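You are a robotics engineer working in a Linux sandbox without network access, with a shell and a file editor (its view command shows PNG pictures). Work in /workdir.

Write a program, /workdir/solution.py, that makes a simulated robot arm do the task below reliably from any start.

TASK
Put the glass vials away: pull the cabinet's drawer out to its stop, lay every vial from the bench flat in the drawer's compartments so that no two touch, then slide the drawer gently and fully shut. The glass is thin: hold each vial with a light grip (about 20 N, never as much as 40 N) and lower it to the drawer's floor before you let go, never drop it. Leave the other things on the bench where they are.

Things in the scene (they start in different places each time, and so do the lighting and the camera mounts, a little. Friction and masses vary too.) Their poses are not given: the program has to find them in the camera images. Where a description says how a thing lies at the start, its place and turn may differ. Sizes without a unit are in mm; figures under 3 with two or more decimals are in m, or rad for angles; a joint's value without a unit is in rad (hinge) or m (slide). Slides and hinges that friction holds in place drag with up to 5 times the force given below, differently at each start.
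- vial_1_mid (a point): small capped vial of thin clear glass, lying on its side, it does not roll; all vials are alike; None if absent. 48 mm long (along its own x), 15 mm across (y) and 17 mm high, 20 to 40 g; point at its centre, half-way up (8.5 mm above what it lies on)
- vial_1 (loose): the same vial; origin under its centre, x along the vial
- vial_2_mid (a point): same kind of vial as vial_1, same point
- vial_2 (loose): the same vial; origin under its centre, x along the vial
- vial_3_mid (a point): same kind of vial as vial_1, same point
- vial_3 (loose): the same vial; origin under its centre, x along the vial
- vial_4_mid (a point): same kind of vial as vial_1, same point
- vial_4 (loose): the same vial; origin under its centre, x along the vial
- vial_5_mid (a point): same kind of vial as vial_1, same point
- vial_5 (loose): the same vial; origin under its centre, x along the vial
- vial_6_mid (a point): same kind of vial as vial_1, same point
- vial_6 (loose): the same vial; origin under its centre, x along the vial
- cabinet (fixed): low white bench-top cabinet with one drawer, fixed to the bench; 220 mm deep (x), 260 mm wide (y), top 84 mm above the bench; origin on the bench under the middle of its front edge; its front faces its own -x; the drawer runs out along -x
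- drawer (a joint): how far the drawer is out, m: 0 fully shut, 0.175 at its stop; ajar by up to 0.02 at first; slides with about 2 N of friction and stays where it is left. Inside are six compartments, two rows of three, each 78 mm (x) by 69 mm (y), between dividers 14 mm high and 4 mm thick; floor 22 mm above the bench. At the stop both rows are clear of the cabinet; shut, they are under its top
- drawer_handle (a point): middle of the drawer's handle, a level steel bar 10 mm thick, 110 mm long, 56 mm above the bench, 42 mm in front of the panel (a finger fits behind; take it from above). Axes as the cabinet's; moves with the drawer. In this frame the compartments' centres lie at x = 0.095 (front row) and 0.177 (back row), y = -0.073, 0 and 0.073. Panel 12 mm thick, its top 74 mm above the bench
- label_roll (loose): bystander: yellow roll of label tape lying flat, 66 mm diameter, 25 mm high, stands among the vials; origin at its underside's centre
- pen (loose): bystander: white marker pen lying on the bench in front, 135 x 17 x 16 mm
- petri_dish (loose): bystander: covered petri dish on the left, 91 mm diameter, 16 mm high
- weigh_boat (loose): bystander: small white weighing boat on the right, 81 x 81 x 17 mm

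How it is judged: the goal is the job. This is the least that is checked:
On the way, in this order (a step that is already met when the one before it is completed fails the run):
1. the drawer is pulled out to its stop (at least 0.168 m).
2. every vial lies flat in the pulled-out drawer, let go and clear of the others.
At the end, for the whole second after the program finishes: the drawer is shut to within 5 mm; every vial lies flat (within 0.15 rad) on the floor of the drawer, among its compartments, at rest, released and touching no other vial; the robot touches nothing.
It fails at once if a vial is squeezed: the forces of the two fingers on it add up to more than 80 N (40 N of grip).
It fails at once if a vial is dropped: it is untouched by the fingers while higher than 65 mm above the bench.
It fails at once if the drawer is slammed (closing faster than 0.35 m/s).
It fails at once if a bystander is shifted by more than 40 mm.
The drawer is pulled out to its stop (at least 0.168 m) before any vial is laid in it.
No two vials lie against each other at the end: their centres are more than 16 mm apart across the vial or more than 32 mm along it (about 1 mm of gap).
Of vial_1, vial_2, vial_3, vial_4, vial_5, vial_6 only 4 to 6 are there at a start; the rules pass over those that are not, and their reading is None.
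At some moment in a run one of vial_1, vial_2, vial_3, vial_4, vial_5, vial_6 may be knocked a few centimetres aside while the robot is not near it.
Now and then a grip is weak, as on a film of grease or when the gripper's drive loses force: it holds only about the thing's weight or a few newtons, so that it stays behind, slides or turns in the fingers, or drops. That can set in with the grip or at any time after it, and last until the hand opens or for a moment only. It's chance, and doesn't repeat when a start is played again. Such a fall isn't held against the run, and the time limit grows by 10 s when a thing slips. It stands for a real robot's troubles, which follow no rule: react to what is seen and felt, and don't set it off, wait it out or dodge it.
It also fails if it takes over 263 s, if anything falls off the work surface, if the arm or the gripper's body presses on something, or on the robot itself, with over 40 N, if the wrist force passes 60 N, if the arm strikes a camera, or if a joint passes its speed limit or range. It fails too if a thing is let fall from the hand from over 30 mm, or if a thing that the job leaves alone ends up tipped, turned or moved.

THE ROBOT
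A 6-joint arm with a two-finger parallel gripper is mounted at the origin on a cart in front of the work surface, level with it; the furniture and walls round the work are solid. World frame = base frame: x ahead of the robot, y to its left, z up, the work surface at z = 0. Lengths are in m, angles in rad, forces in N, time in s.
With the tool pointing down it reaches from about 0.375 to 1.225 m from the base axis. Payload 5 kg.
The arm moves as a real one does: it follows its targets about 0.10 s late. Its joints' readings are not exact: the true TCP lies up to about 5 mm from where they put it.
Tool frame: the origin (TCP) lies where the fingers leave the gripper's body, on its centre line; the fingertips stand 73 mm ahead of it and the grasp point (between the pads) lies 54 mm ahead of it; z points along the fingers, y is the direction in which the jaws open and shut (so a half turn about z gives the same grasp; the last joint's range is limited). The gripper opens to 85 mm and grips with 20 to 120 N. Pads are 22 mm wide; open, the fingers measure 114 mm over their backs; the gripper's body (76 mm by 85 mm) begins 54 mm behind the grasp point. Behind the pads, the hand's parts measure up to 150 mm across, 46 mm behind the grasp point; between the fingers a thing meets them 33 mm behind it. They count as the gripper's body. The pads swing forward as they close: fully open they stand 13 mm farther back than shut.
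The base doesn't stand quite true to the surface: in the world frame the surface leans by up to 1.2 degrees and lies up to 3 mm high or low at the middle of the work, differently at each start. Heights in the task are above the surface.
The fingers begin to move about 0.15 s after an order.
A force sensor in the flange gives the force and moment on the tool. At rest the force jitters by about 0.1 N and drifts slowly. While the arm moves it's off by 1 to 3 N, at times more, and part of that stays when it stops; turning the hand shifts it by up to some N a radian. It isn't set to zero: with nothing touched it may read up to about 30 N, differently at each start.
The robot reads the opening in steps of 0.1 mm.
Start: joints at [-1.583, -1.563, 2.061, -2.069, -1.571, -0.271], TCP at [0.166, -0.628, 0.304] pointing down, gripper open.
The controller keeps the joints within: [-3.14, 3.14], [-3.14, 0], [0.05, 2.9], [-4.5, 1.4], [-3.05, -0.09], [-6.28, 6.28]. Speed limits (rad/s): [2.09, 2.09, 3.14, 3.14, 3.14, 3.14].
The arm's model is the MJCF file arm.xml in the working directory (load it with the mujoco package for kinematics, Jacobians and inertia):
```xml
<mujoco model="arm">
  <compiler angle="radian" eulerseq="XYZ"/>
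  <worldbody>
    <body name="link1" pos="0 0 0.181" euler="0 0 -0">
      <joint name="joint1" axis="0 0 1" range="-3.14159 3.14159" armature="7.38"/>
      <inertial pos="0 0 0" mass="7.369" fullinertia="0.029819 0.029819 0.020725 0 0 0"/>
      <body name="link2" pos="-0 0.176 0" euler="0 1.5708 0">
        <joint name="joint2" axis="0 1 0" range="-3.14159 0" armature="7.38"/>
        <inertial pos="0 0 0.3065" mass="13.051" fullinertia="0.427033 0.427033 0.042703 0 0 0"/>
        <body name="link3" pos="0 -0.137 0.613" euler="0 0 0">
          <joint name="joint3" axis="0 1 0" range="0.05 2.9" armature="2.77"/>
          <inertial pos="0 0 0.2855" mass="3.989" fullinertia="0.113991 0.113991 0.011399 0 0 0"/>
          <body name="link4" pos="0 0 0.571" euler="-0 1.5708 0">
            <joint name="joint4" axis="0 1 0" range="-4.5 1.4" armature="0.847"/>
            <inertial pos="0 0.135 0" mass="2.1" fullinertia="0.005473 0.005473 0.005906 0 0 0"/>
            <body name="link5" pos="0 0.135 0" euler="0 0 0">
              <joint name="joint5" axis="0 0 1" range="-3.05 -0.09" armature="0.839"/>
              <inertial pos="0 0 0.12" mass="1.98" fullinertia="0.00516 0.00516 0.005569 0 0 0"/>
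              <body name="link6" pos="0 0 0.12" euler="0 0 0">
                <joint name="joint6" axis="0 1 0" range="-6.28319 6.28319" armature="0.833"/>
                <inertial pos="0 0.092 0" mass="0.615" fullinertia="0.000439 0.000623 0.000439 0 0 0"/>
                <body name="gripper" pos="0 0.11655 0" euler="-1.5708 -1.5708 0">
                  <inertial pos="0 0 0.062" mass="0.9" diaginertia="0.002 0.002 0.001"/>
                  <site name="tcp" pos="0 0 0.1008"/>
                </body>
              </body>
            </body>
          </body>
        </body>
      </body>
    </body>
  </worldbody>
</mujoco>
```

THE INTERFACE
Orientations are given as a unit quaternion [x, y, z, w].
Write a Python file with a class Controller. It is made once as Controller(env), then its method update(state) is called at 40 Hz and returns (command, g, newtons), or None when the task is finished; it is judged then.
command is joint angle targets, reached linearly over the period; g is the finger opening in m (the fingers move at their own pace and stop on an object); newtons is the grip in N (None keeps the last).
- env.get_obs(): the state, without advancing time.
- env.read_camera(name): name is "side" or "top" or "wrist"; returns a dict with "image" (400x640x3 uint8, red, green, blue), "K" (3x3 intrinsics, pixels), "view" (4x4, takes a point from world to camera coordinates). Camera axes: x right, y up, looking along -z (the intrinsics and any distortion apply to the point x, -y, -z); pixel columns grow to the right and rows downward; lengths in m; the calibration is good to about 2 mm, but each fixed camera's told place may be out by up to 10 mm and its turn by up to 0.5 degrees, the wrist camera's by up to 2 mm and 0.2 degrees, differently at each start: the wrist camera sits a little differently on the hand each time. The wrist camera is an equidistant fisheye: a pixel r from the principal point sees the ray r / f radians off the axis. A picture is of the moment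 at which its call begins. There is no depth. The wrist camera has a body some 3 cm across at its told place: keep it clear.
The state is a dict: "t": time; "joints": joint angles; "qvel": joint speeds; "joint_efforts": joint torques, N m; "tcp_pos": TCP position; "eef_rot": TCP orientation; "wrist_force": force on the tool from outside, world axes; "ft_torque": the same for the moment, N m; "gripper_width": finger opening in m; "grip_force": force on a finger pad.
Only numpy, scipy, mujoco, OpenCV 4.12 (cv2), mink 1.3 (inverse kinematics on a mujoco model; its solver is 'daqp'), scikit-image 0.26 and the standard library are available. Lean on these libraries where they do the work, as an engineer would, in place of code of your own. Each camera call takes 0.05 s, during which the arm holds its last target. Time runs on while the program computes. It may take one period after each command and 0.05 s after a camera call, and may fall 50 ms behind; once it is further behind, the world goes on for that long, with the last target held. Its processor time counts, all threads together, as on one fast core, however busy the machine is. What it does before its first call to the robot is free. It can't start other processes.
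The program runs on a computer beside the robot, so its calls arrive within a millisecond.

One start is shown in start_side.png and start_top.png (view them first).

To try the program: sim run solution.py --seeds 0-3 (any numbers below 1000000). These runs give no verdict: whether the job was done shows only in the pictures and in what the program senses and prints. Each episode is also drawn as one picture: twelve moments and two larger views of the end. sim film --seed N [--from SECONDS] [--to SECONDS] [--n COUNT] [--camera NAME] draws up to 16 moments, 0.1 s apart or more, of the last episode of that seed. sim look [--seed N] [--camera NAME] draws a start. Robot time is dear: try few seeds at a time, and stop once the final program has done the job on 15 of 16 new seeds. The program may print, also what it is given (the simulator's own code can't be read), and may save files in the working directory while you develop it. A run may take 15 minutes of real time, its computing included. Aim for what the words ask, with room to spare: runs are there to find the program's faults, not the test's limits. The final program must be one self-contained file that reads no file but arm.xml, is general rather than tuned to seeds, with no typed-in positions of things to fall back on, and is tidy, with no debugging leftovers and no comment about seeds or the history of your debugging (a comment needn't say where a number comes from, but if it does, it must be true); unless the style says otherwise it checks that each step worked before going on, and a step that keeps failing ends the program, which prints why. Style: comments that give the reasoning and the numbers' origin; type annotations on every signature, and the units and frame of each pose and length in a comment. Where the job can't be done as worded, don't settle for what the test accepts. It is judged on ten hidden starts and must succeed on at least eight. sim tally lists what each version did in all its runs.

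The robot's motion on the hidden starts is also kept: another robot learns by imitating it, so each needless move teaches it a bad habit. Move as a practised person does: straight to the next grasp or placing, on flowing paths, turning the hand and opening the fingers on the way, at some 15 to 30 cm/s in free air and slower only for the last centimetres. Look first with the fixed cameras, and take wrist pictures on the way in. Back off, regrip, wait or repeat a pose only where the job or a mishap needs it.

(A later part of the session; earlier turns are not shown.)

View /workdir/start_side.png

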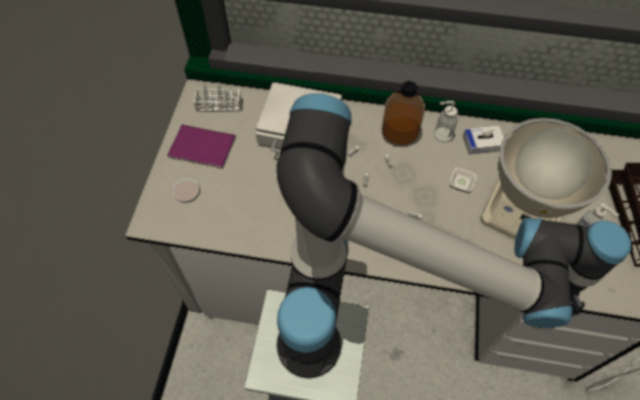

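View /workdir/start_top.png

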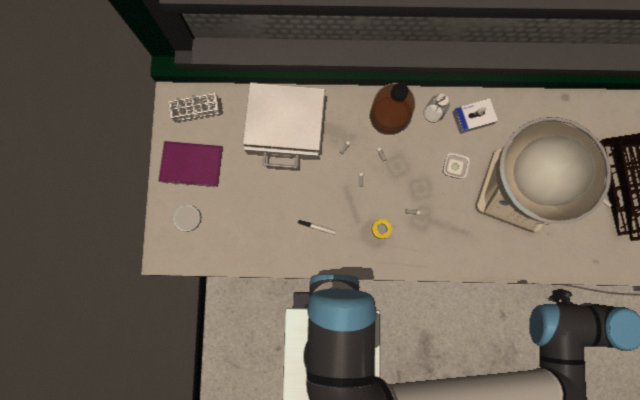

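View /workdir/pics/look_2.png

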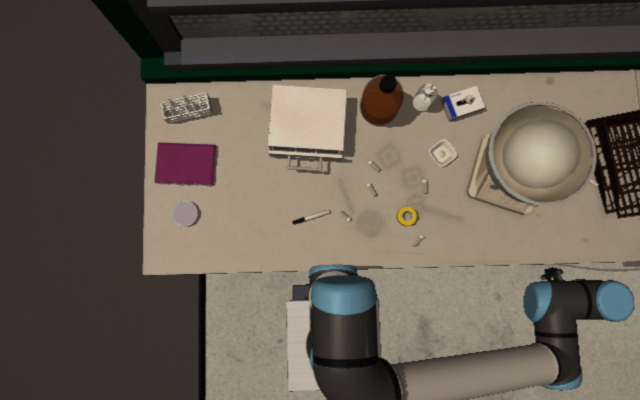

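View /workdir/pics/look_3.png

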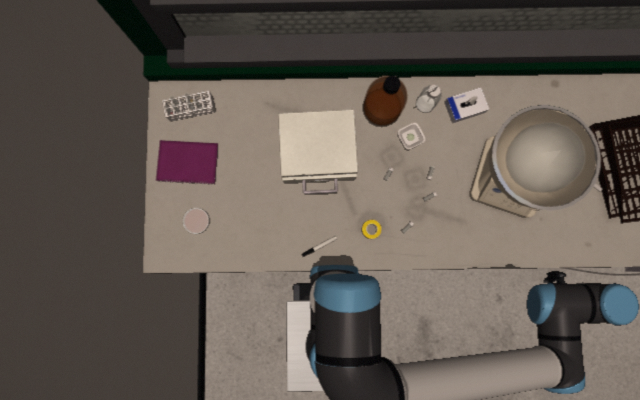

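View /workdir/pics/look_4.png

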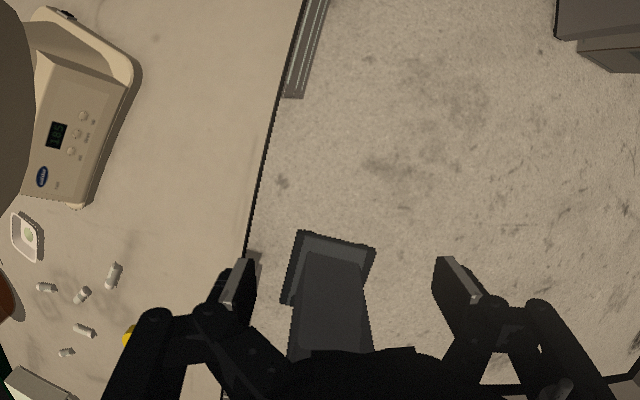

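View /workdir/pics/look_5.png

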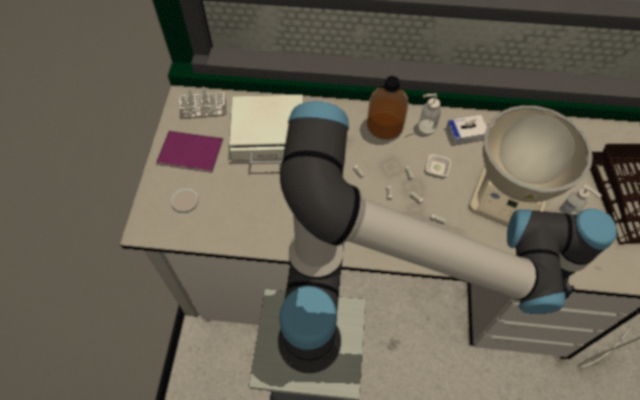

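```bash
cd /workdir; mkdir -p data; cat > probe0.py <<'E'
import numpy as np, pickle, os, time
class Controller:
    def __init__(s, env):
        s.env=env
        d={n:env.read_camera(n) for n in ("top","side","wrist")}
        d['obs']=env.get_obs()
        k=len([f for f in os.listdir('/workdir/data') if f.startswith('s')])
        pickle.dump(d,open(f'/workdir/data/s{k}.pkl','wb'))
        if k==0:
            np.set_printoptions(precision=4,suppress=True)
            for n in ("top","side","wrist"):
                print(n,{a:(b if a!='image' else b.shape) for a,b in d[n].items()}); print(np.linalg.inv(d[n]['view']))
            print(d['obs'])
    def update(s,st): return None
E
time sim run probe0.py --seeds 0-7; ls data pics
```

```text
seed 0: ran (1.45 s)
  peaks (forces smoothed over 0.04 s; joint_speed as a share of its limit): {'wrist_N': 0.04, 'joint_speed': 0.0}
seed 1: ran (1.45 s)
  peaks (forces smoothed over 0.04 s; joint_speed as a share of its limit): {'wrist_N': 0.05, 'joint_speed': 0.0}
seed 2: ran (1.45 s)
  peaks (forces smoothed over 0.04 s; joint_speed as a share of its limit): {'wrist_N': 0.02, 'joint_speed': 0.0}
  printed:
    top {'image': (400, 640, 3), 'K': array([[473.6778,   0.    , 313.8666],
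           [  0.    , 473.6778, 199.3056],
           [  0.    ,   0.    ,   1.    ]]), 'view': array([[-0.0298, -0.9993, -0.0217,  0.0715],
           [ 0.9897, -0.0325,  0.1396, -0.5016],
           [-0.1402, -0.0173,  0.99  , -1.6159],
           [ 0.    ,  0.    ,  0.    ,  1.    ]])}
    [[-0.0298  0.9897 -0.1402  0.272 ]
     [-0.9993 -0.0325 -0.0173  0.0273]
     [-0.0217  0.1396  0.99    1.6712]
     [ 0.      0.      0.      1.    ]]
    side {'image': (400, 640, 3), 'K': array([[549.4485,   0.    , 316.0205],
           [  0.    , 549.4485, 190.7782],
           [  0.    ,   0.    ,   1.    ]]), 'view': array([[ 0.135 , -0.9904, -0.0291,  0.0043],
           [ 0.8353,  0.0979,  0.541 , -0.4868],
           [-0.5329, -0.0974,  0.8405, -1.6201],
           [ 0.    ,  0.    ,  0.    ,  1.    ]])}
    [[ 0.135   0.8353 -0.5329 -0.4573]
     [-0.9904  0.0979 -0.0974 -0.1058]
     [-0.0291  0.541   0.8405  1.6252]
     [ 0.      0.      0.      1.    ]]
    wrist {'image': (400, 640, 3), 'K': array([[322.1727,   0.    , 317.5155],
           [  0.    , 322.1727, 198.2207],
           [  0.    ,   0.    ,   1.    ]]), 'view': array([[-0.9666, -0.2562,  0.0007,  0.015 ],
           [ 0.2438, -0.9208, -0.3043, -0.5791],
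           [ 0.0786, -0.294 ,  0.9526, -0.5776],
           [ 0.    ,  0.    ,  0.    ,  1.    ]])}
    [[-0.9666  0.2438  0.0786  0.2011]
     [-0.2562 -0.9208 -0.294  -0.6992]
     [ 0.0007 -0.3043  0.9526  0.374 ]
     [ 0.      0.      0.      1.    ]]
    {'t': 0.15, 'joints': array([-1.583 , -1.5633,  2.0612, -2.0688, -1.5708, -0.271 ]), 'qvel': array([-0.0006, -0.0005,  0.0009, -0.0004,  0.0001,  0.0001]), 'joint_efforts': array([ -0.6021, -41.2101, -41.7825,  -4.1515,  -0.004 ,  -0.016 ]), 'tcp_pos': array([ 0.1663, -0.6284,  0.3039]), 'eef_rot': array([ 0.7924, -0.61  ,  0.    ,  0.    ]), 'wrist_force': array([-0.2957, -1.4192, -6.2621]), 'ft_torque': array([ 0.0311, -0.095 ,  0.0121]), 'grip_force': 0.0, 'gripper_width': 0.085426}
seed 3: ran (1.45 s)
  peaks (forces smoothed over 0.04 s; joint_speed as a share of its limit): {'wrist_N': 0.03, 'joint_speed': 0.0}
seed 4: ran (1.45 s)
  peaks (forces smoothed over 0.04 s; joint_speed as a share of its limit): {'wrist_N': 0.03, 'joint_speed': 0.0}
seed 5: ran (1.45 s)
  peaks (forces smoothed over 0.04 s; joint_speed as a share of its limit): {'wrist_N': 0.03, 'joint_speed': 0.0}
seed 6: ran (1.45 s)
  peaks (forces smoothed over 0.04 s; joint_speed as a share of its limit): {'wrist_N': 0.03, 'joint_speed': 0.0}
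seed 7: ran (1.45 s)
  peaks (forces smoothed over 0.04 s; joint_speed as a share of its limit): {'wrist_N': 0.04, 'joint_speed': 0.0}
8 run
data:
s0.pkl
s1.pkl
s2.pkl
s3.pkl
s4.pkl
s5.pkl
s6.pkl
s7.pkl

pics:
look_1.png
look_2.png
look_3.png
look_4.png
look_5.png

real	0m26.543s
user	0m0.056s
sys	0m0.037s
```

```bash
cd /workdir; cat > view0.py <<'E'
import numpy as np, pickle, cv2
from scipy.spatial.transform import Rotation as R
np.set_printoptions(precision=4,suppress=True)
def ortho(c,z,x0,x1,y0,y1,res):
    xs=np.arange(x1,x0,-res); ys=np.arange(y1,y0,-res)
    X,Y=np.meshgrid(xs,ys,indexing='ij')
    P=np.stack([X,Y,0*X+z],-1)@c['view'][:3,:3].T+c['view'][:3,3]
    u=c['K'][0,0]*P[...,0]/-P[...,2]+c['K'][0,2]; v=c['K'][1,1]*-P[...,1]/-P[...,2]+c['K'][1,2]
    return cv2.remap(c['image'],u.astype('f4'),v.astype('f4'),cv2.INTER_CUBIC)
ims=[]
for k in range(8):
    d=pickle.load(open(f'data/s{k}.pkl','rb'))
    o=d['obs'];T=np.eye(4);T[:3,:3]=R.from_quat(o['eef_rot']).as_matrix();T[:3,3]=o['tcp_pos']
    print((np.linalg.inv(T)@np.linalg.inv(d['wrist']['view']))[:3].ravel(), d['wrist']['K'].ravel()[[0,2,5]], np.linalg.inv(d['top']['view'])[:3,3],d['top']['K'].ravel()[[0,2,5]],o['wrist_force'])
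    ims.append(ortho(d['top'],0,0.3,1.1,-0.6,0.5,0.00125))
for j in range(2):
    a=ims[4*j:4*j+4]
    cv2.imwrite(f'pics/o{j}.png',np.vstack([np.hstack(a[:2]),np.hstack(a[2:])])[...,::-1])
E
python view0.py
```

View /workdir/pics/o0.png

View /workdir/pics/o1.png

```text
[ 0.0003  0.9526  0.3044  0.0774  1.     -0.0001 -0.0007 -0.0155 -0.0007
  0.3044 -0.9526 -0.0701] [322.1727 317.5155 198.2207] [0.272  0.0273 1.6712] [473.6778 313.8666 199.3056] [-0.2957 -1.4192 -6.2621]
[ 0.0003  0.9526  0.3044  0.0774  1.     -0.0001 -0.0007 -0.0155 -0.0007
  0.3044 -0.9526 -0.0701] [322.1727 317.5155 198.2207] [0.2597 0.0407 1.66  ] [473.6778 313.8666 199.3056] [2.2257 0.107  0.4236]
[ 0.0003  0.9526  0.3044  0.0774  1.     -0.0001 -0.0007 -0.0155 -0.0007
  0.3044 -0.9526 -0.07  ] [322.1727 317.5155 198.2207] [0.3153 0.0617 1.6426] [473.6778 313.8666 199.3056] [ 0.6791 -4.5241 -1.874 ]
[ 0.0003  0.9526  0.3044  0.0774  1.     -0.0001 -0.0007 -0.0155 -0.0007
  0.3044 -0.9526 -0.07  ] [322.1727 317.5155 198.2207] [0.2939 0.0507 1.65  ] [473.6778 313.8666 199.3056] [ 2.4649  4.5013 -7.4491]
[ 0.0003  0.9525  0.3044  0.0774  1.     -0.     -0.0007 -0.0155 -0.0007
  0.3044 -0.9525 -0.07  ] [322.1727 317.5155 198.2207] [0.2674 0.0284 1.6646] [473.6778 313.8666 199.3056] [ 0.5743 -5.318  -0.9047]
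[ 0.0003  0.9526  0.3044  0.0774  1.     -0.0001 -0.0007 -0.0155 -0.0007
  0.3044 -0.9526 -0.07  ] [322.1727 317.5155 198.2207] [0.2967 0.0334 1.6747] [473.6778 313.8666 199.3056] [-1.929   6.0202  0.4073]
[ 0.0003  0.9526  0.3044  0.0774  1.     -0.0001 -0.0007 -0.0155 -0.0007
  0.3044 -0.9526 -0.07  ] [322.1727 317.5155 198.2207] [0.3104 0.0633 1.6396] [473.6778 313.8666 199.3056] [-5.4567 -0.682  -1.3686]
[ 0.0003  0.9525  0.3044  0.0774  1.     -0.0001 -0.0007 -0.0155 -0.0007
  0.3044 -0.9525 -0.07  ] [322.1727 317.5155 198.2207] [0.2731 0.0401 1.6366] [473.6778 313.8666 199.3056] [ 1.1599 -4.2388  0.1275]
```

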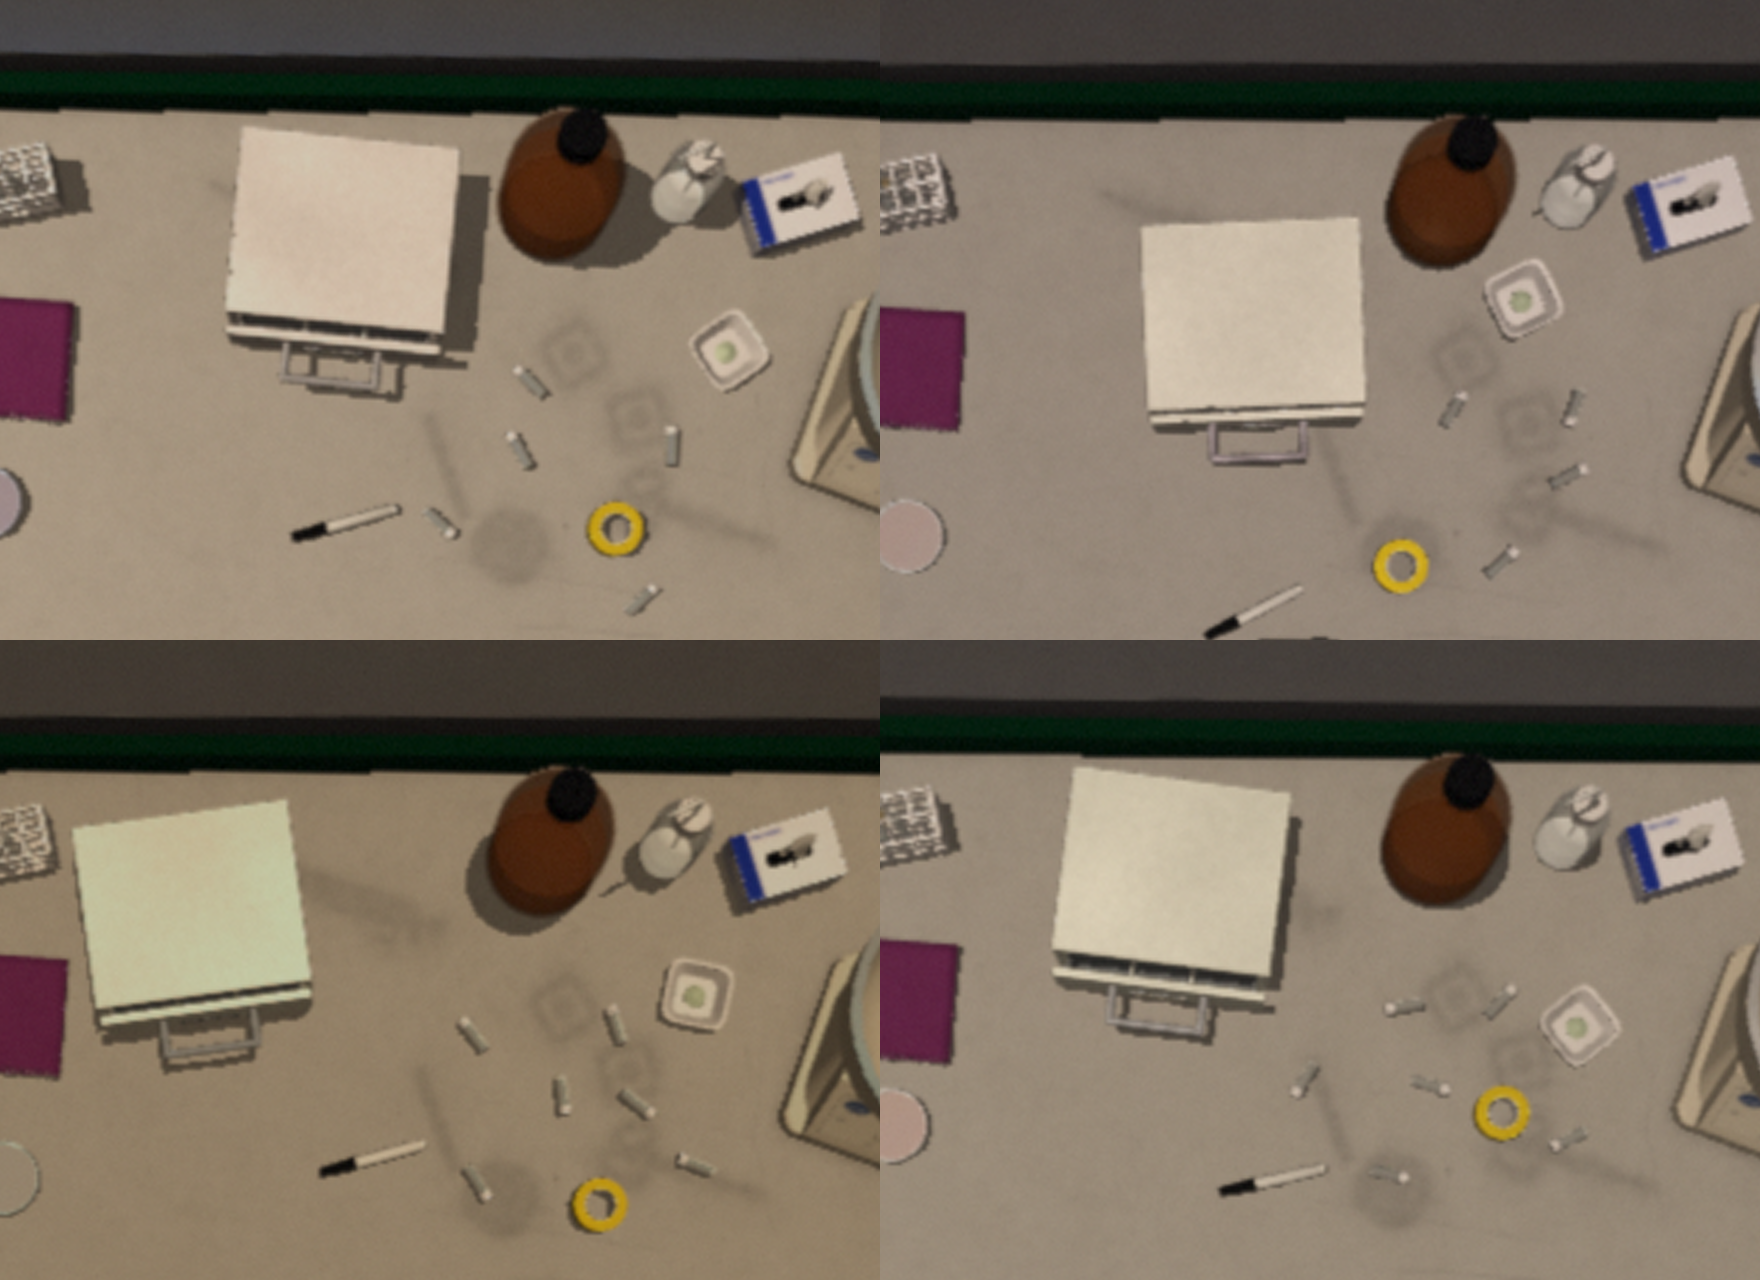

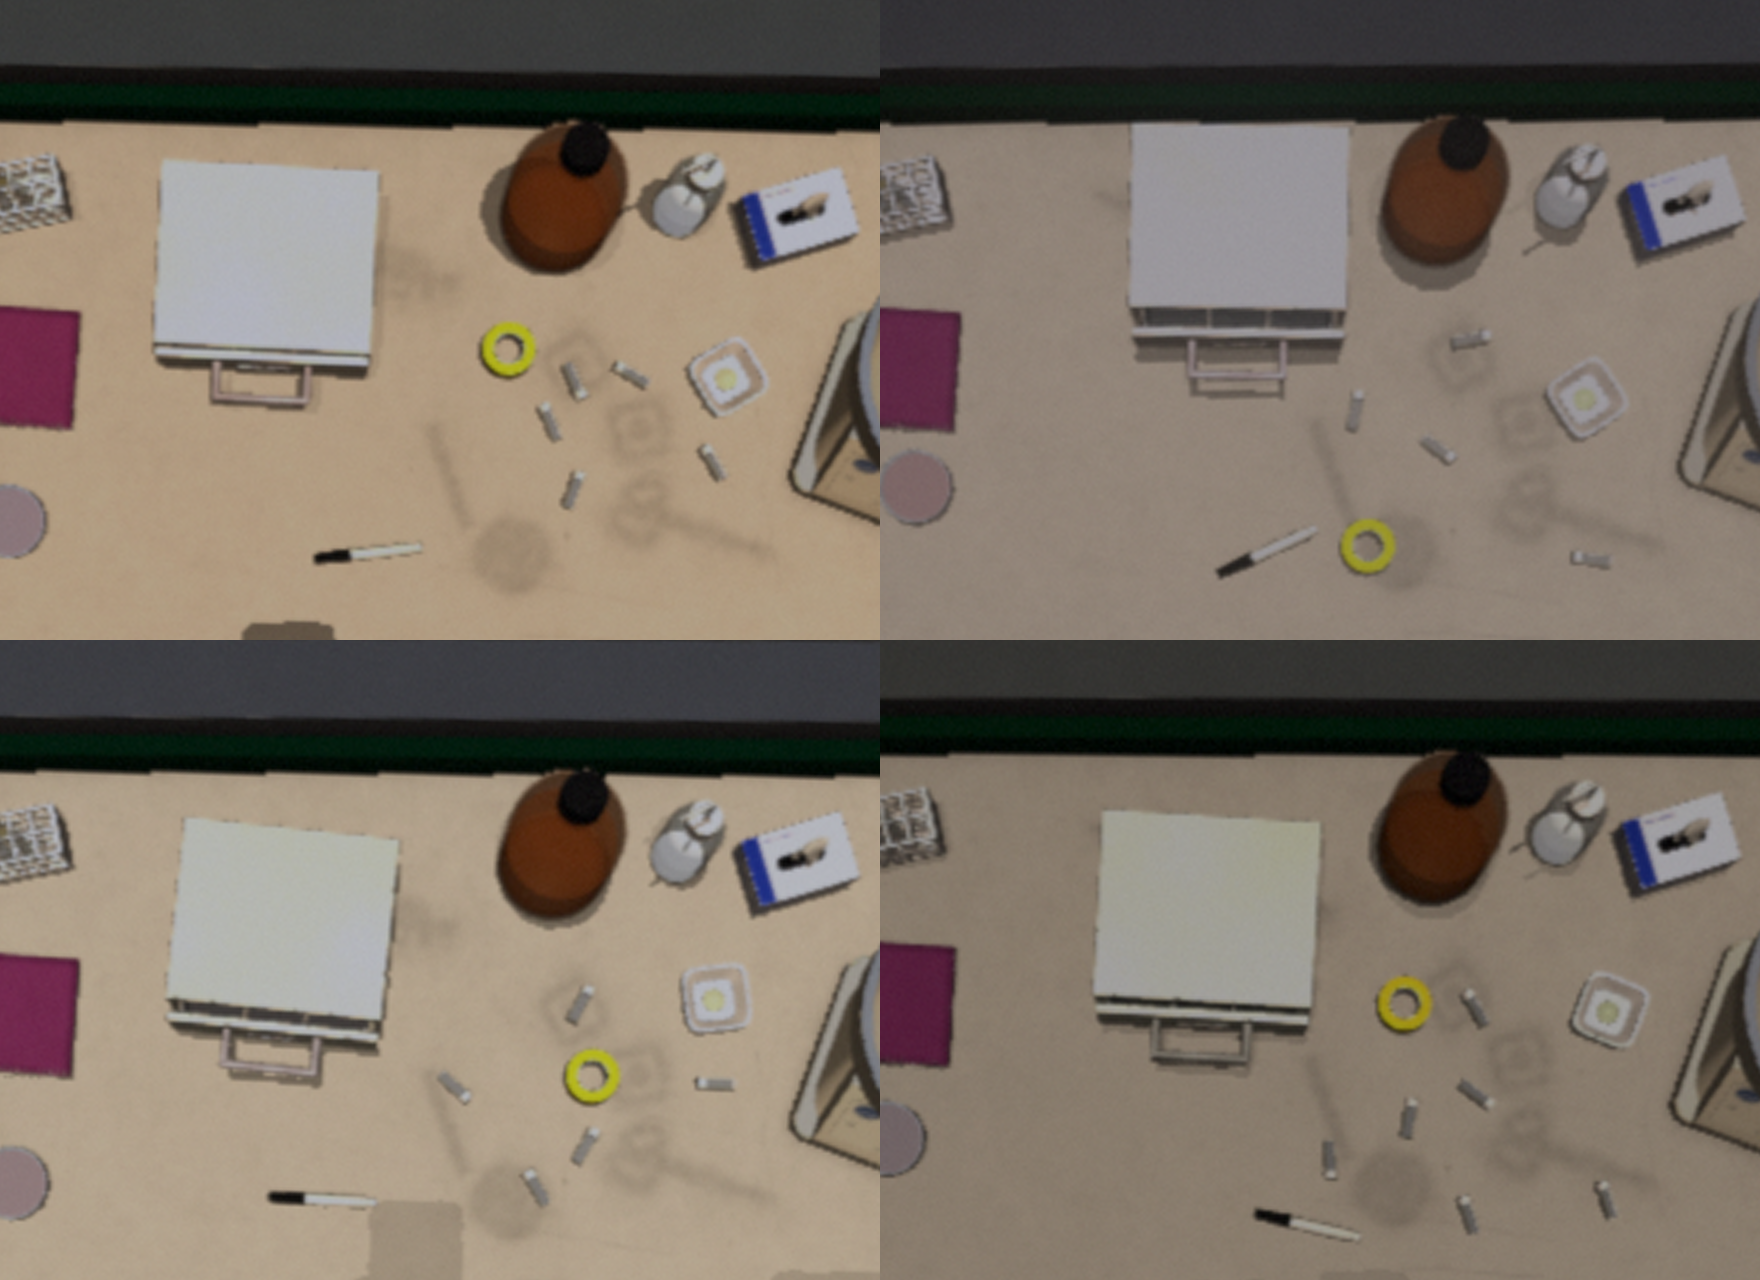

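```bash
cd /workdir; cat > topdev.py <<'E'
import numpy as np, pickle, cv2, time
cv2.setNumThreads(1)
np.set_printoptions(precision=4,suppress=True)
def project(c,P,fish=False):
    Q=(P@c['view'][:3,:3].T+c['view'][:3,3])*[1,-1,-1]
    if fish:
        r=np.hypot(Q[...,0],Q[...,1]); s=np.arctan2(r,Q[...,2])/np.maximum(r,1e-9)
    else: s=1/Q[...,2]
    return Q[...,:2]*s[...,None]*c['K'][0,0]+c['K'][:2,2]
def ortho(c,z,x0,x1,y0,y1,res,fish=False):
    X,Y=np.meshgrid(np.arange(x0,x1,res),np.arange(y0,y1,res),indexing='ij')
    uv=project(c,np.stack([X,Y,0*X+z],-1),fish).astype('f4')
    return cv2.remap(c['image'],uv,None,cv2.INTER_LINEAR)
def cab(c):
    res=.003;best=(-1,)
    n=150
    g=(np.arange(2*n)-n)*res
    base=np.log(ortho(c,.084,.75-n*res,.75+n*res-1e-6,.1-n*res,.1+n*res-1e-6,res).astype('f4')+20)
    base=base[...,2]
    for yaw in np.arange(-.5,.51,.025):
        M=cv2.getRotationMatrix2D((n,n),-np.degrees(yaw),1)
        im=cv2.warpAffine(base,M,(2*n,2*n))
        gx=np.clip(cv2.Sobel(im,-1,0,1,scale=.25),-.15,.15); gy=np.clip(cv2.Sobel(im,-1,1,0,scale=.25),-.15,.15)
        a,b=round(.11/res),round(.13/res)
        ex=cv2.blur(gx,(2*b,1));ey=cv2.blur(gy,(1,2*a))
        e=np.stack([ex[:-2*a,b:-b],-ex[2*a:,b:-b],ey[a:-a,:-2*b],-ey[a:-a,2*b:]])
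        s=e.min(0)+e.mean(0)
        i,j=np.unravel_index(s.argmax(),s.shape)
        if s[i,j]>best[0]:
            u,v=g[i+a]-.11,g[j+b]
            best=(s[i,j],.75+u*np.cos(yaw)-v*np.sin(yaw),.1+u*np.sin(yaw)+v*np.cos(yaw),yaw)
    return best
if __name__=='__main__':
  for k in range(8):
    d=pickle.load(open(f'data/s{k}.pkl','rb'))
    t=time.time();print(k,np.array(cab(d['top'])),time.time()-t)
E
python topdev.py
```

```text
0 [ 0.2894  0.677   0.0832 -0.1   ] 0.15952324867248535
1 [0.2763 0.5756 0.0326 0.025 ] 0.15508532524108887
2 [0.2561 0.6396 0.235  0.15  ] 0.14658427238464355
3 [ 0.2928  0.6751  0.1457 -0.125 ] 0.15438580513000488
4 [ 0.2257  0.6461  0.1653 -0.05  ] 0.14408040046691895
5 [ 0.293   0.6988  0.0533 -0.025 ] 0.15741968154907227
6 [ 0.2323  0.6176  0.1525 -0.1   ] 0.146498441696167
7 [ 0.2868  0.6276  0.0941 -0.05  ] 0.18705296516418457
```

```bash
cd /workdir; cat > probe1.py <<'E'
import numpy as np, pickle, cv2, mujoco, mink, time
from scipy.spatial.transform import Rotation as R
E
sed -n '/^cv2.setNum/,/^if __name/p' topdev.py | head -n -1 >> probe1.py
cat >> probe1.py <<'E'
class Controller:
    def __init__(s, env):
        s.env=env
        s.m=mujoco.MjModel.from_xml_path('arm.xml'); s.cfg=mink.Configuration(s.m)
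        s.task=mink.FrameTask('tcp','site',1.,1.)
        s.st=env.get_obs(); s.cfg.update(np.array(s.st['joints']))
        x=R.from_quat(s.st['eef_rot']).as_matrix()[:,0]
        s.p=np.r_[s.st['tcp_pos']-[0,0,.073],np.arctan2(x[1],x[0])]; s.g=.085
        s.log=[];s.pics=[];s.gen=s.run()
    def ik(s,p):
        c,n=np.cos(p[3]),np.sin(p[3])
        s.task.set_target(mink.SE3.from_rotation_and_translation(mink.SO3.from_matrix(np.array([[c,n,0],[n,-c,0],[0,0,-1.]])),p[:3]+[0,0,.073]))
        for _ in range(2):
            s.cfg.integrate_inplace(mink.solve_ik(s.cfg,[s.task],1.,'daqp',1e-8),1.)
        return s.cfg.q.copy()
    def pic(s,n='wrist'):
        c=s.env.read_camera(n);c['name']=n;c['st']=s.st;s.pics.append(c);return c
    def go(s,p,T,every=0):
        a=s.p.copy();N=int(T*40)
        for i in range(1,N+1):
            u=i/N;s.p=a+(np.array(p)-a)*u**3*(10-15*u+6*u*u)
            yield
            if every and i%every==0: s.pic()
    def run(s):
        _,x,y,yaw=cab(s.pic('top'))
        hx,hy=x-.06*np.cos(yaw),y-.06*np.sin(yaw)
        yield from s.go([hx,hy,.13,yaw-np.pi/2],4.5,16)
        for g in (.06,.04,.03,.015,0):
            s.g=g
            yield from s.go(s.p,.6)
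            s.pic()
        s.pic('top');s.pic('side');s.g=.04
        yield from s.go([.52,-.2,.09,0],2.5,16)
        s.pic('top');s.pic('side')
        yield from s.go([.52,-.2,.045,0],1,20)
        pickle.dump((s.log,s.pics),open(f'data/p1_{x:.3f}.pkl','wb'))
    def update(s,st):
        s.st=st
        try: next(s.gen)
        except StopIteration: return None
        t=time.process_time();q=s.ik(s.p);s.log.append((st,s.p.copy(),q,time.process_time()-t))
        return q,s.g,20
E
sim run probe1.py --seeds 1; sim run probe1.py --seeds 5; ls data pics
```

```text
seed 1: ran (13.75 s)
  peaks (forces smoothed over 0.04 s; joint_speed as a share of its limit): {'wrist_N': 4.02, 'joint_speed': 0.52}
seed 1 drawn, picture: /workdir/pics/film_9_1.png
1 run
seed 5: ran (13.75 s)
  peaks (forces smoothed over 0.04 s; joint_speed as a share of its limit): {'wrist_N': 3.85, 'joint_speed': 0.54}
seed 5 drawn, picture: /workdir/pics/film_10_5.png
1 run
data:
p1_0.640.pkl
p1_0.646.pkl
s0.pkl
s1.pkl
s2.pkl
s3.pkl
s4.pkl
s5.pkl
s6.pkl
s7.pkl

pics:
film_10_5.png
film_9_1.png
look_1.png
look_2.png
look_3.png
look_4.png
look_5.png
o0.png
o1.png
```

```bash
cd /workdir; cat > v1.py <<'E'
import numpy as np,pickle,cv2,sys
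np.set_printoptions(precision=4,suppress=True,linewidth=200)
for nm in ('0.640','0.646'):
    log,pics=pickle.load(open(f'data/p1_{nm}.pkl','rb'))
    print([(i,p['name']) for i,p in enumerate(pics)])
    idx=[4,6,8,11,13,14,16,17,22,24,25,28]
    ims=[pics[i]['image'] for i in idx]
    cv2.imwrite(f'pics/w{nm}.png',np.vstack([np.hstack(ims[i:i+3]) for i in range(0,12,3)])[...,::-1])
for st,p,q,dt in log[70:104]: print(round(st['t'],3),p[:3],st['tcp_pos']-[0,0,.073],st['wrist_force'],round(dt,4))
for st,p,q,dt in log[178:215]+log[296:304]: print(round(st['t'],3),st['tcp_pos']-[0,0,.073]-p[:3],st['gripper_width'],st['grip_force'],st['wrist_force'])
E
python v1.py
```

View /workdir/pics/w0.640.png

View /workdir/pics/film_10_5.png

```text
[(0, 'top'), (1, 'wrist'), (2, 'wrist'), (3, 'wrist'), (4, 'wrist'), (5, 'wrist'), (6, 'wrist'), (7, 'wrist'), (8, 'wrist'), (9, 'wrist'), (10, 'wrist'), (11, 'wrist'), (12, 'wrist'), (13, 'wrist'), (14, 'wrist'), (15, 'wrist'), (16, 'wrist'), (17, 'top'), (18, 'side'), (19, 'wrist'), (20, 'wrist'), (21, 'wrist'), (22, 'wrist'), (23, 'wrist'), (24, 'wrist'), (25, 'top'), (26, 'side'), (27, 'wrist'), (28, 'wrist')]
[(0, 'top'), (1, 'wrist'), (2, 'wrist'), (3, 'wrist'), (4, 'wrist'), (5, 'wrist'), (6, 'wrist'), (7, 'wrist'), (8, 'wrist'), (9, 'wrist'), (10, 'wrist'), (11, 'wrist'), (12, 'wrist'), (13, 'wrist'), (14, 'wrist'), (15, 'wrist'), (16, 'wrist'), (17, 'top'), (18, 'side'), (19, 'wrist'), (20, 'wrist'), (21, 'wrist'), (22, 'wrist'), (23, 'wrist'), (24, 'wrist'), (25, 'top'), (26, 'side'), (27, 'wrist'), (28, 'wrist')]
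2.0 [ 0.2956 -0.3831  0.1999] [ 0.2787 -0.4158  0.2042] [ 0.7526 -6.4323 -0.2966] 0.0027
2.025 [ 0.2996 -0.3755  0.1989] [ 0.2823 -0.409   0.2033] [ 1.1292 -5.5704 -0.0957] 0.0027
2.05 [ 0.3037 -0.3678  0.1979] [ 0.2861 -0.4018  0.2023] [ 2.0679 -5.9996 -0.4749] 0.0012
2.075 [ 0.3078 -0.3601  0.1969] [ 0.2899 -0.3945  0.2014] [ 1.3618 -6.0404 -0.2255] 0.0
2.1 [ 0.3119 -0.3522  0.196 ] [ 0.2939 -0.3871  0.2005] [ 1.3829 -6.2779 -0.4034] 0.0036
2.125 [ 0.316  -0.3444  0.195 ] [ 0.2978 -0.3796  0.1995] [ 1.6901 -5.3916 -0.409 ] 0.0014
2.15 [ 0.3202 -0.3364  0.194 ] [ 0.3019 -0.3719  0.1985] [ 0.8577 -5.3312 -0.1983] 0.0037
2.175 [ 0.3244 -0.3285  0.1929] [ 0.3059 -0.3642  0.1975] [ 1.644  -5.5562 -0.7693] 0.0018
2.2 [ 0.3286 -0.3204  0.1919] [ 0.31   -0.3565  0.1965] [ 0.5473 -4.9213 -1.4516] 0.0
2.225 [ 0.3329 -0.3124  0.1909] [ 0.3142 -0.3486  0.1956] [ 1.3201 -5.6163 -0.2908] 0.001
2.25 [ 0.3372 -0.3042  0.1899] [ 0.3183 -0.3407  0.1946] [ 0.0931 -5.8096 -0.7322] 0.0039
2.325 [ 0.3415 -0.2961  0.1888] [ 0.3288 -0.3203  0.1918] [ 2.2603 -2.1231 -2.1657] 0.0
2.35 [ 0.3458 -0.2879  0.1878] [ 0.331  -0.3159  0.1913] [-0.8344 -6.9697 -0.9048] 0.0019
2.375 [ 0.3501 -0.2797  0.1868] [ 0.3337 -0.3111  0.1907] [-0.5863 -8.1773  0.0467] 0.0
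2.4 [ 0.3545 -0.2715  0.1857] [ 0.3369 -0.3053  0.1901] [-0.3292 -8.8713 -0.1376] 0.0
2.425 [ 0.3588 -0.2632  0.1847] [ 0.3405 -0.2987  0.1893] [-0.3276 -8.4323 -1.1987] 0.0
2.45 [ 0.3632 -0.2549  0.1836] [ 0.3444 -0.2914  0.1884] [ 0.528  -7.1541 -0.1898] 0.0
2.475 [ 0.3675 -0.2466  0.1826] [ 0.3485 -0.2837  0.1874] [ 1.1553 -6.8874 -0.6971] 0.0
2.5 [ 0.3719 -0.2383  0.1815] [ 0.3527 -0.2758  0.1863] [ 1.1045 -5.7915 -0.1151] 0.0
2.525 [ 0.3763 -0.23    0.1805] [ 0.3569 -0.2677  0.1853] [ 1.0993 -6.5843 -1.4141] 0.0
2.55 [ 0.3807 -0.2218  0.1794] [ 0.3612 -0.2595  0.1842] [ 1.0486 -5.6652 -1.1207] 0.0016
2.575 [ 0.385  -0.2135  0.1784] [ 0.3656 -0.2513  0.1833] [ 2.0611 -6.5017 -0.6281] 0.0
2.6 [ 0.3894 -0.2052  0.1773] [ 0.37   -0.243   0.1822] [ 2.1536 -5.6374 -0.4225] 0.0018
2.625 [ 0.3937 -0.1969  0.1763] [ 0.3743 -0.2347  0.1811] [ 1.7824 -4.9032 -0.42  ] 0.0
2.65 [ 0.3981 -0.1886  0.1752] [ 0.3787 -0.2264  0.18  ] [ 1.2509 -5.8205  0.0273] 0.0
2.675 [ 0.4024 -0.1804  0.1742] [ 0.383  -0.2181  0.179 ] [ 1.6371 -5.1489 -0.1267] 0.0
2.7 [ 0.4068 -0.1722  0.1731] [ 0.3874 -0.2099  0.1779] [ 1.5717 -5.0875 -0.7391] 0.004
2.775 [ 0.4111 -0.164   0.1721] [ 0.3982 -0.1887  0.1752] [ 3.1711 -2.3593 -1.6209] 0.002
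2.8 [ 0.4154 -0.1559  0.1711] [ 0.4004 -0.1842  0.1746] [ 0.2863 -7.1162 -0.9898] 0.0024
2.825 [ 0.4197 -0.1477  0.17  ] [ 0.4032 -0.1792  0.174 ] [ 0.0194 -8.1716 -0.5535] 0.0
2.85 [ 0.4239 -0.1397  0.169 ] [ 0.4064 -0.1733  0.1733] [ 0.468  -7.2767 -0.6887] 0.0013
2.875 [ 0.4281 -0.1316  0.168 ] [ 0.41   -0.1667  0.1725] [ 0.171  -6.8693 -0.6799] 0.0032
2.9 [ 0.4323 -0.1237  0.167 ] [ 0.4139 -0.1594  0.1716] [ 1.7158 -6.4423 -0.9726] 0.0
2.925 [ 0.4365 -0.1157  0.166 ] [ 0.418  -0.1518  0.1706] [ 2.6809 -6.5137 -0.4972] 0.0
5.05 [-0.0001 -0.0001  0.    ] 0.084942 0.0 [ 1.275  -5.2843 -1.0928]
5.075 [-0.     -0.0001  0.    ] 0.084942 0.0 [ 1.5364 -4.9427 -0.9909]
5.1 [-0.     -0.0001  0.    ] 0.084942 0.0 [ 1.7502 -4.7047 -1.1338]
5.125 [-0. -0.  0.] 0.084942 0.0 [ 1.7373 -5.1691 -0.9079]
5.15 [-0. -0. -0.] 0.084942 0.0 [ 1.3605 -4.6975 -0.4642]
5.175 [-0. -0. -0.] 0.084942 0.0 [ 1.538  -4.8886 -0.8351]
5.2 [-0.  0.  0.] 0.084942 0.0 [ 1.1954 -4.9955 -0.8684]
5.225 [-0. -0. -0.] 0.084942 0.0 [ 1.4685 -4.9597 -0.8674]
5.25 [ 0. -0.  0.] 0.084942 0.0 [ 1.5678 -5.0137 -0.9155]
5.275 [0. 0. 0.] 0.082643 0.0 [ 1.4728 -5.4451 -0.7636]
5.3 [-0.  0. -0.] 0.079497 0.0 [ 1.9538 -5.0681 -1.0767]
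5.325 [0. 0. 0.] 0.076109 0.0 [ 1.786  -5.1404 -0.7203]
5.35 [ 0.  0. -0.] 0.072842 0.0 [ 1.6777 -5.2093 -0.728 ]
5.375 [-0.  0.  0.] 0.069333 0.0 [ 1.3379 -5.0406 -0.7374]
5.4 [0. 0. 0.] 0.065824 0.0 [ 1.3845 -5.3041 -1.4522]
5.425 [-0. -0. -0.] 0.062194 0.0 [ 1.348  -5.3346 -0.6619]
5.45 [-0. -0. -0.] 0.060379 0.0 [ 1.8914 -5.3323 -0.9683]
5.475 [-0.  0.  0.] 0.060016 0.0 [ 1.5753 -5.0191 -1.0325]
5.5 [-0.  0. -0.] 0.060016 0.0 [ 1.9089 -5.0354 -0.7789]
5.525 [-0.  0. -0.] 0.060016 0.0 [ 1.5699 -5.0409 -0.9815]
5.55 [-0.  0.  0.] 0.060016 0.0 [ 1.9953 -5.2396 -1.2002]
5.575 [ 0. -0. -0.] 0.060016 0.0 [ 1.5603 -5.1738 -0.6419]
5.6 [-0. -0. -0.] 0.060016 0.0 [ 1.7823 -5.2468 -0.9398]
5.625 [-0. -0.  0.] 0.060016 0.0 [ 1.6533 -5.1263 -0.8296]
5.65 [ 0. -0.  0.] 0.060016 0.0 [ 1.4569 -5.0418 -1.3972]
5.675 [0. 0. 0.] 0.060016 0.0 [ 1.524  -5.2619 -1.095 ]
5.7 [0. 0. 0.] 0.060016 0.0 [ 1.8104 -5.3161 -1.1574]
5.775 [ 0.  0. -0.] 0.060016 0.0 [ 1.9242 -5.0399 -1.0209]
5.8 [-0. -0.  0.] 0.060016 0.0 [ 1.897  -5.1528 -0.8043]
5.825 [-0. -0. -0.] 0.060016 0.0 [ 1.7396 -5.0246 -0.8709]
5.85 [ 0. -0.  0.] 0.060016 0.0 [ 1.8476 -5.3814 -0.7306]
5.875 [0. 0. 0.] 0.060016 0.0 [ 1.5643 -5.3994 -0.9779]
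5.9 [ 0. -0.  0.] 0.060016 0.0 [ 1.8931 -5.3657 -1.0722]
5.925 [-0.  0.  0.] 0.057596 0.0 [ 1.8379 -5.1655 -1.0926]
5.95 [ 0. -0.  0.] 0.054208 0.0 [ 1.7865 -5.3051 -1.1997]
5.975 [0. 0. 0.] 0.050578 0.0 [ 1.9619 -5.2764 -1.1394]
6.0 [ 0. -0.  0.] 0.046827 0.0 [ 1.5942 -5.4463 -0.8422]
8.2 [ 0. -0.  0.] 0.0 0.0 [ 1.5346 -5.1841 -0.8854]
8.225 [-0.  0.  0.] 0.0 0.0 [ 1.8526 -5.3714 -0.967 ]
8.25 [-0. -0.  0.] 0.0 0.0 [ 1.5363 -5.1794 -0.6964]
8.275 [-0. -0. -0.] 0.0 0.0 [ 1.7161 -5.1084 -0.9281]
8.3 [ 0. -0.  0.] 0.0 0.0 [ 1.7742 -5.3793 -0.6646]
8.475 [0. 0. 0.] 0.0 0.0 [ 1.7181 -5.1543 -0.6307]
8.5 [0.     0.0001 0.    ] 0.0 0.0 [ 1.8541 -5.1928 -0.8436]
8.525 [0.     0.0002 0.    ] 0.0 0.0 [ 1.9137 -5.3199 -0.932 ]
```

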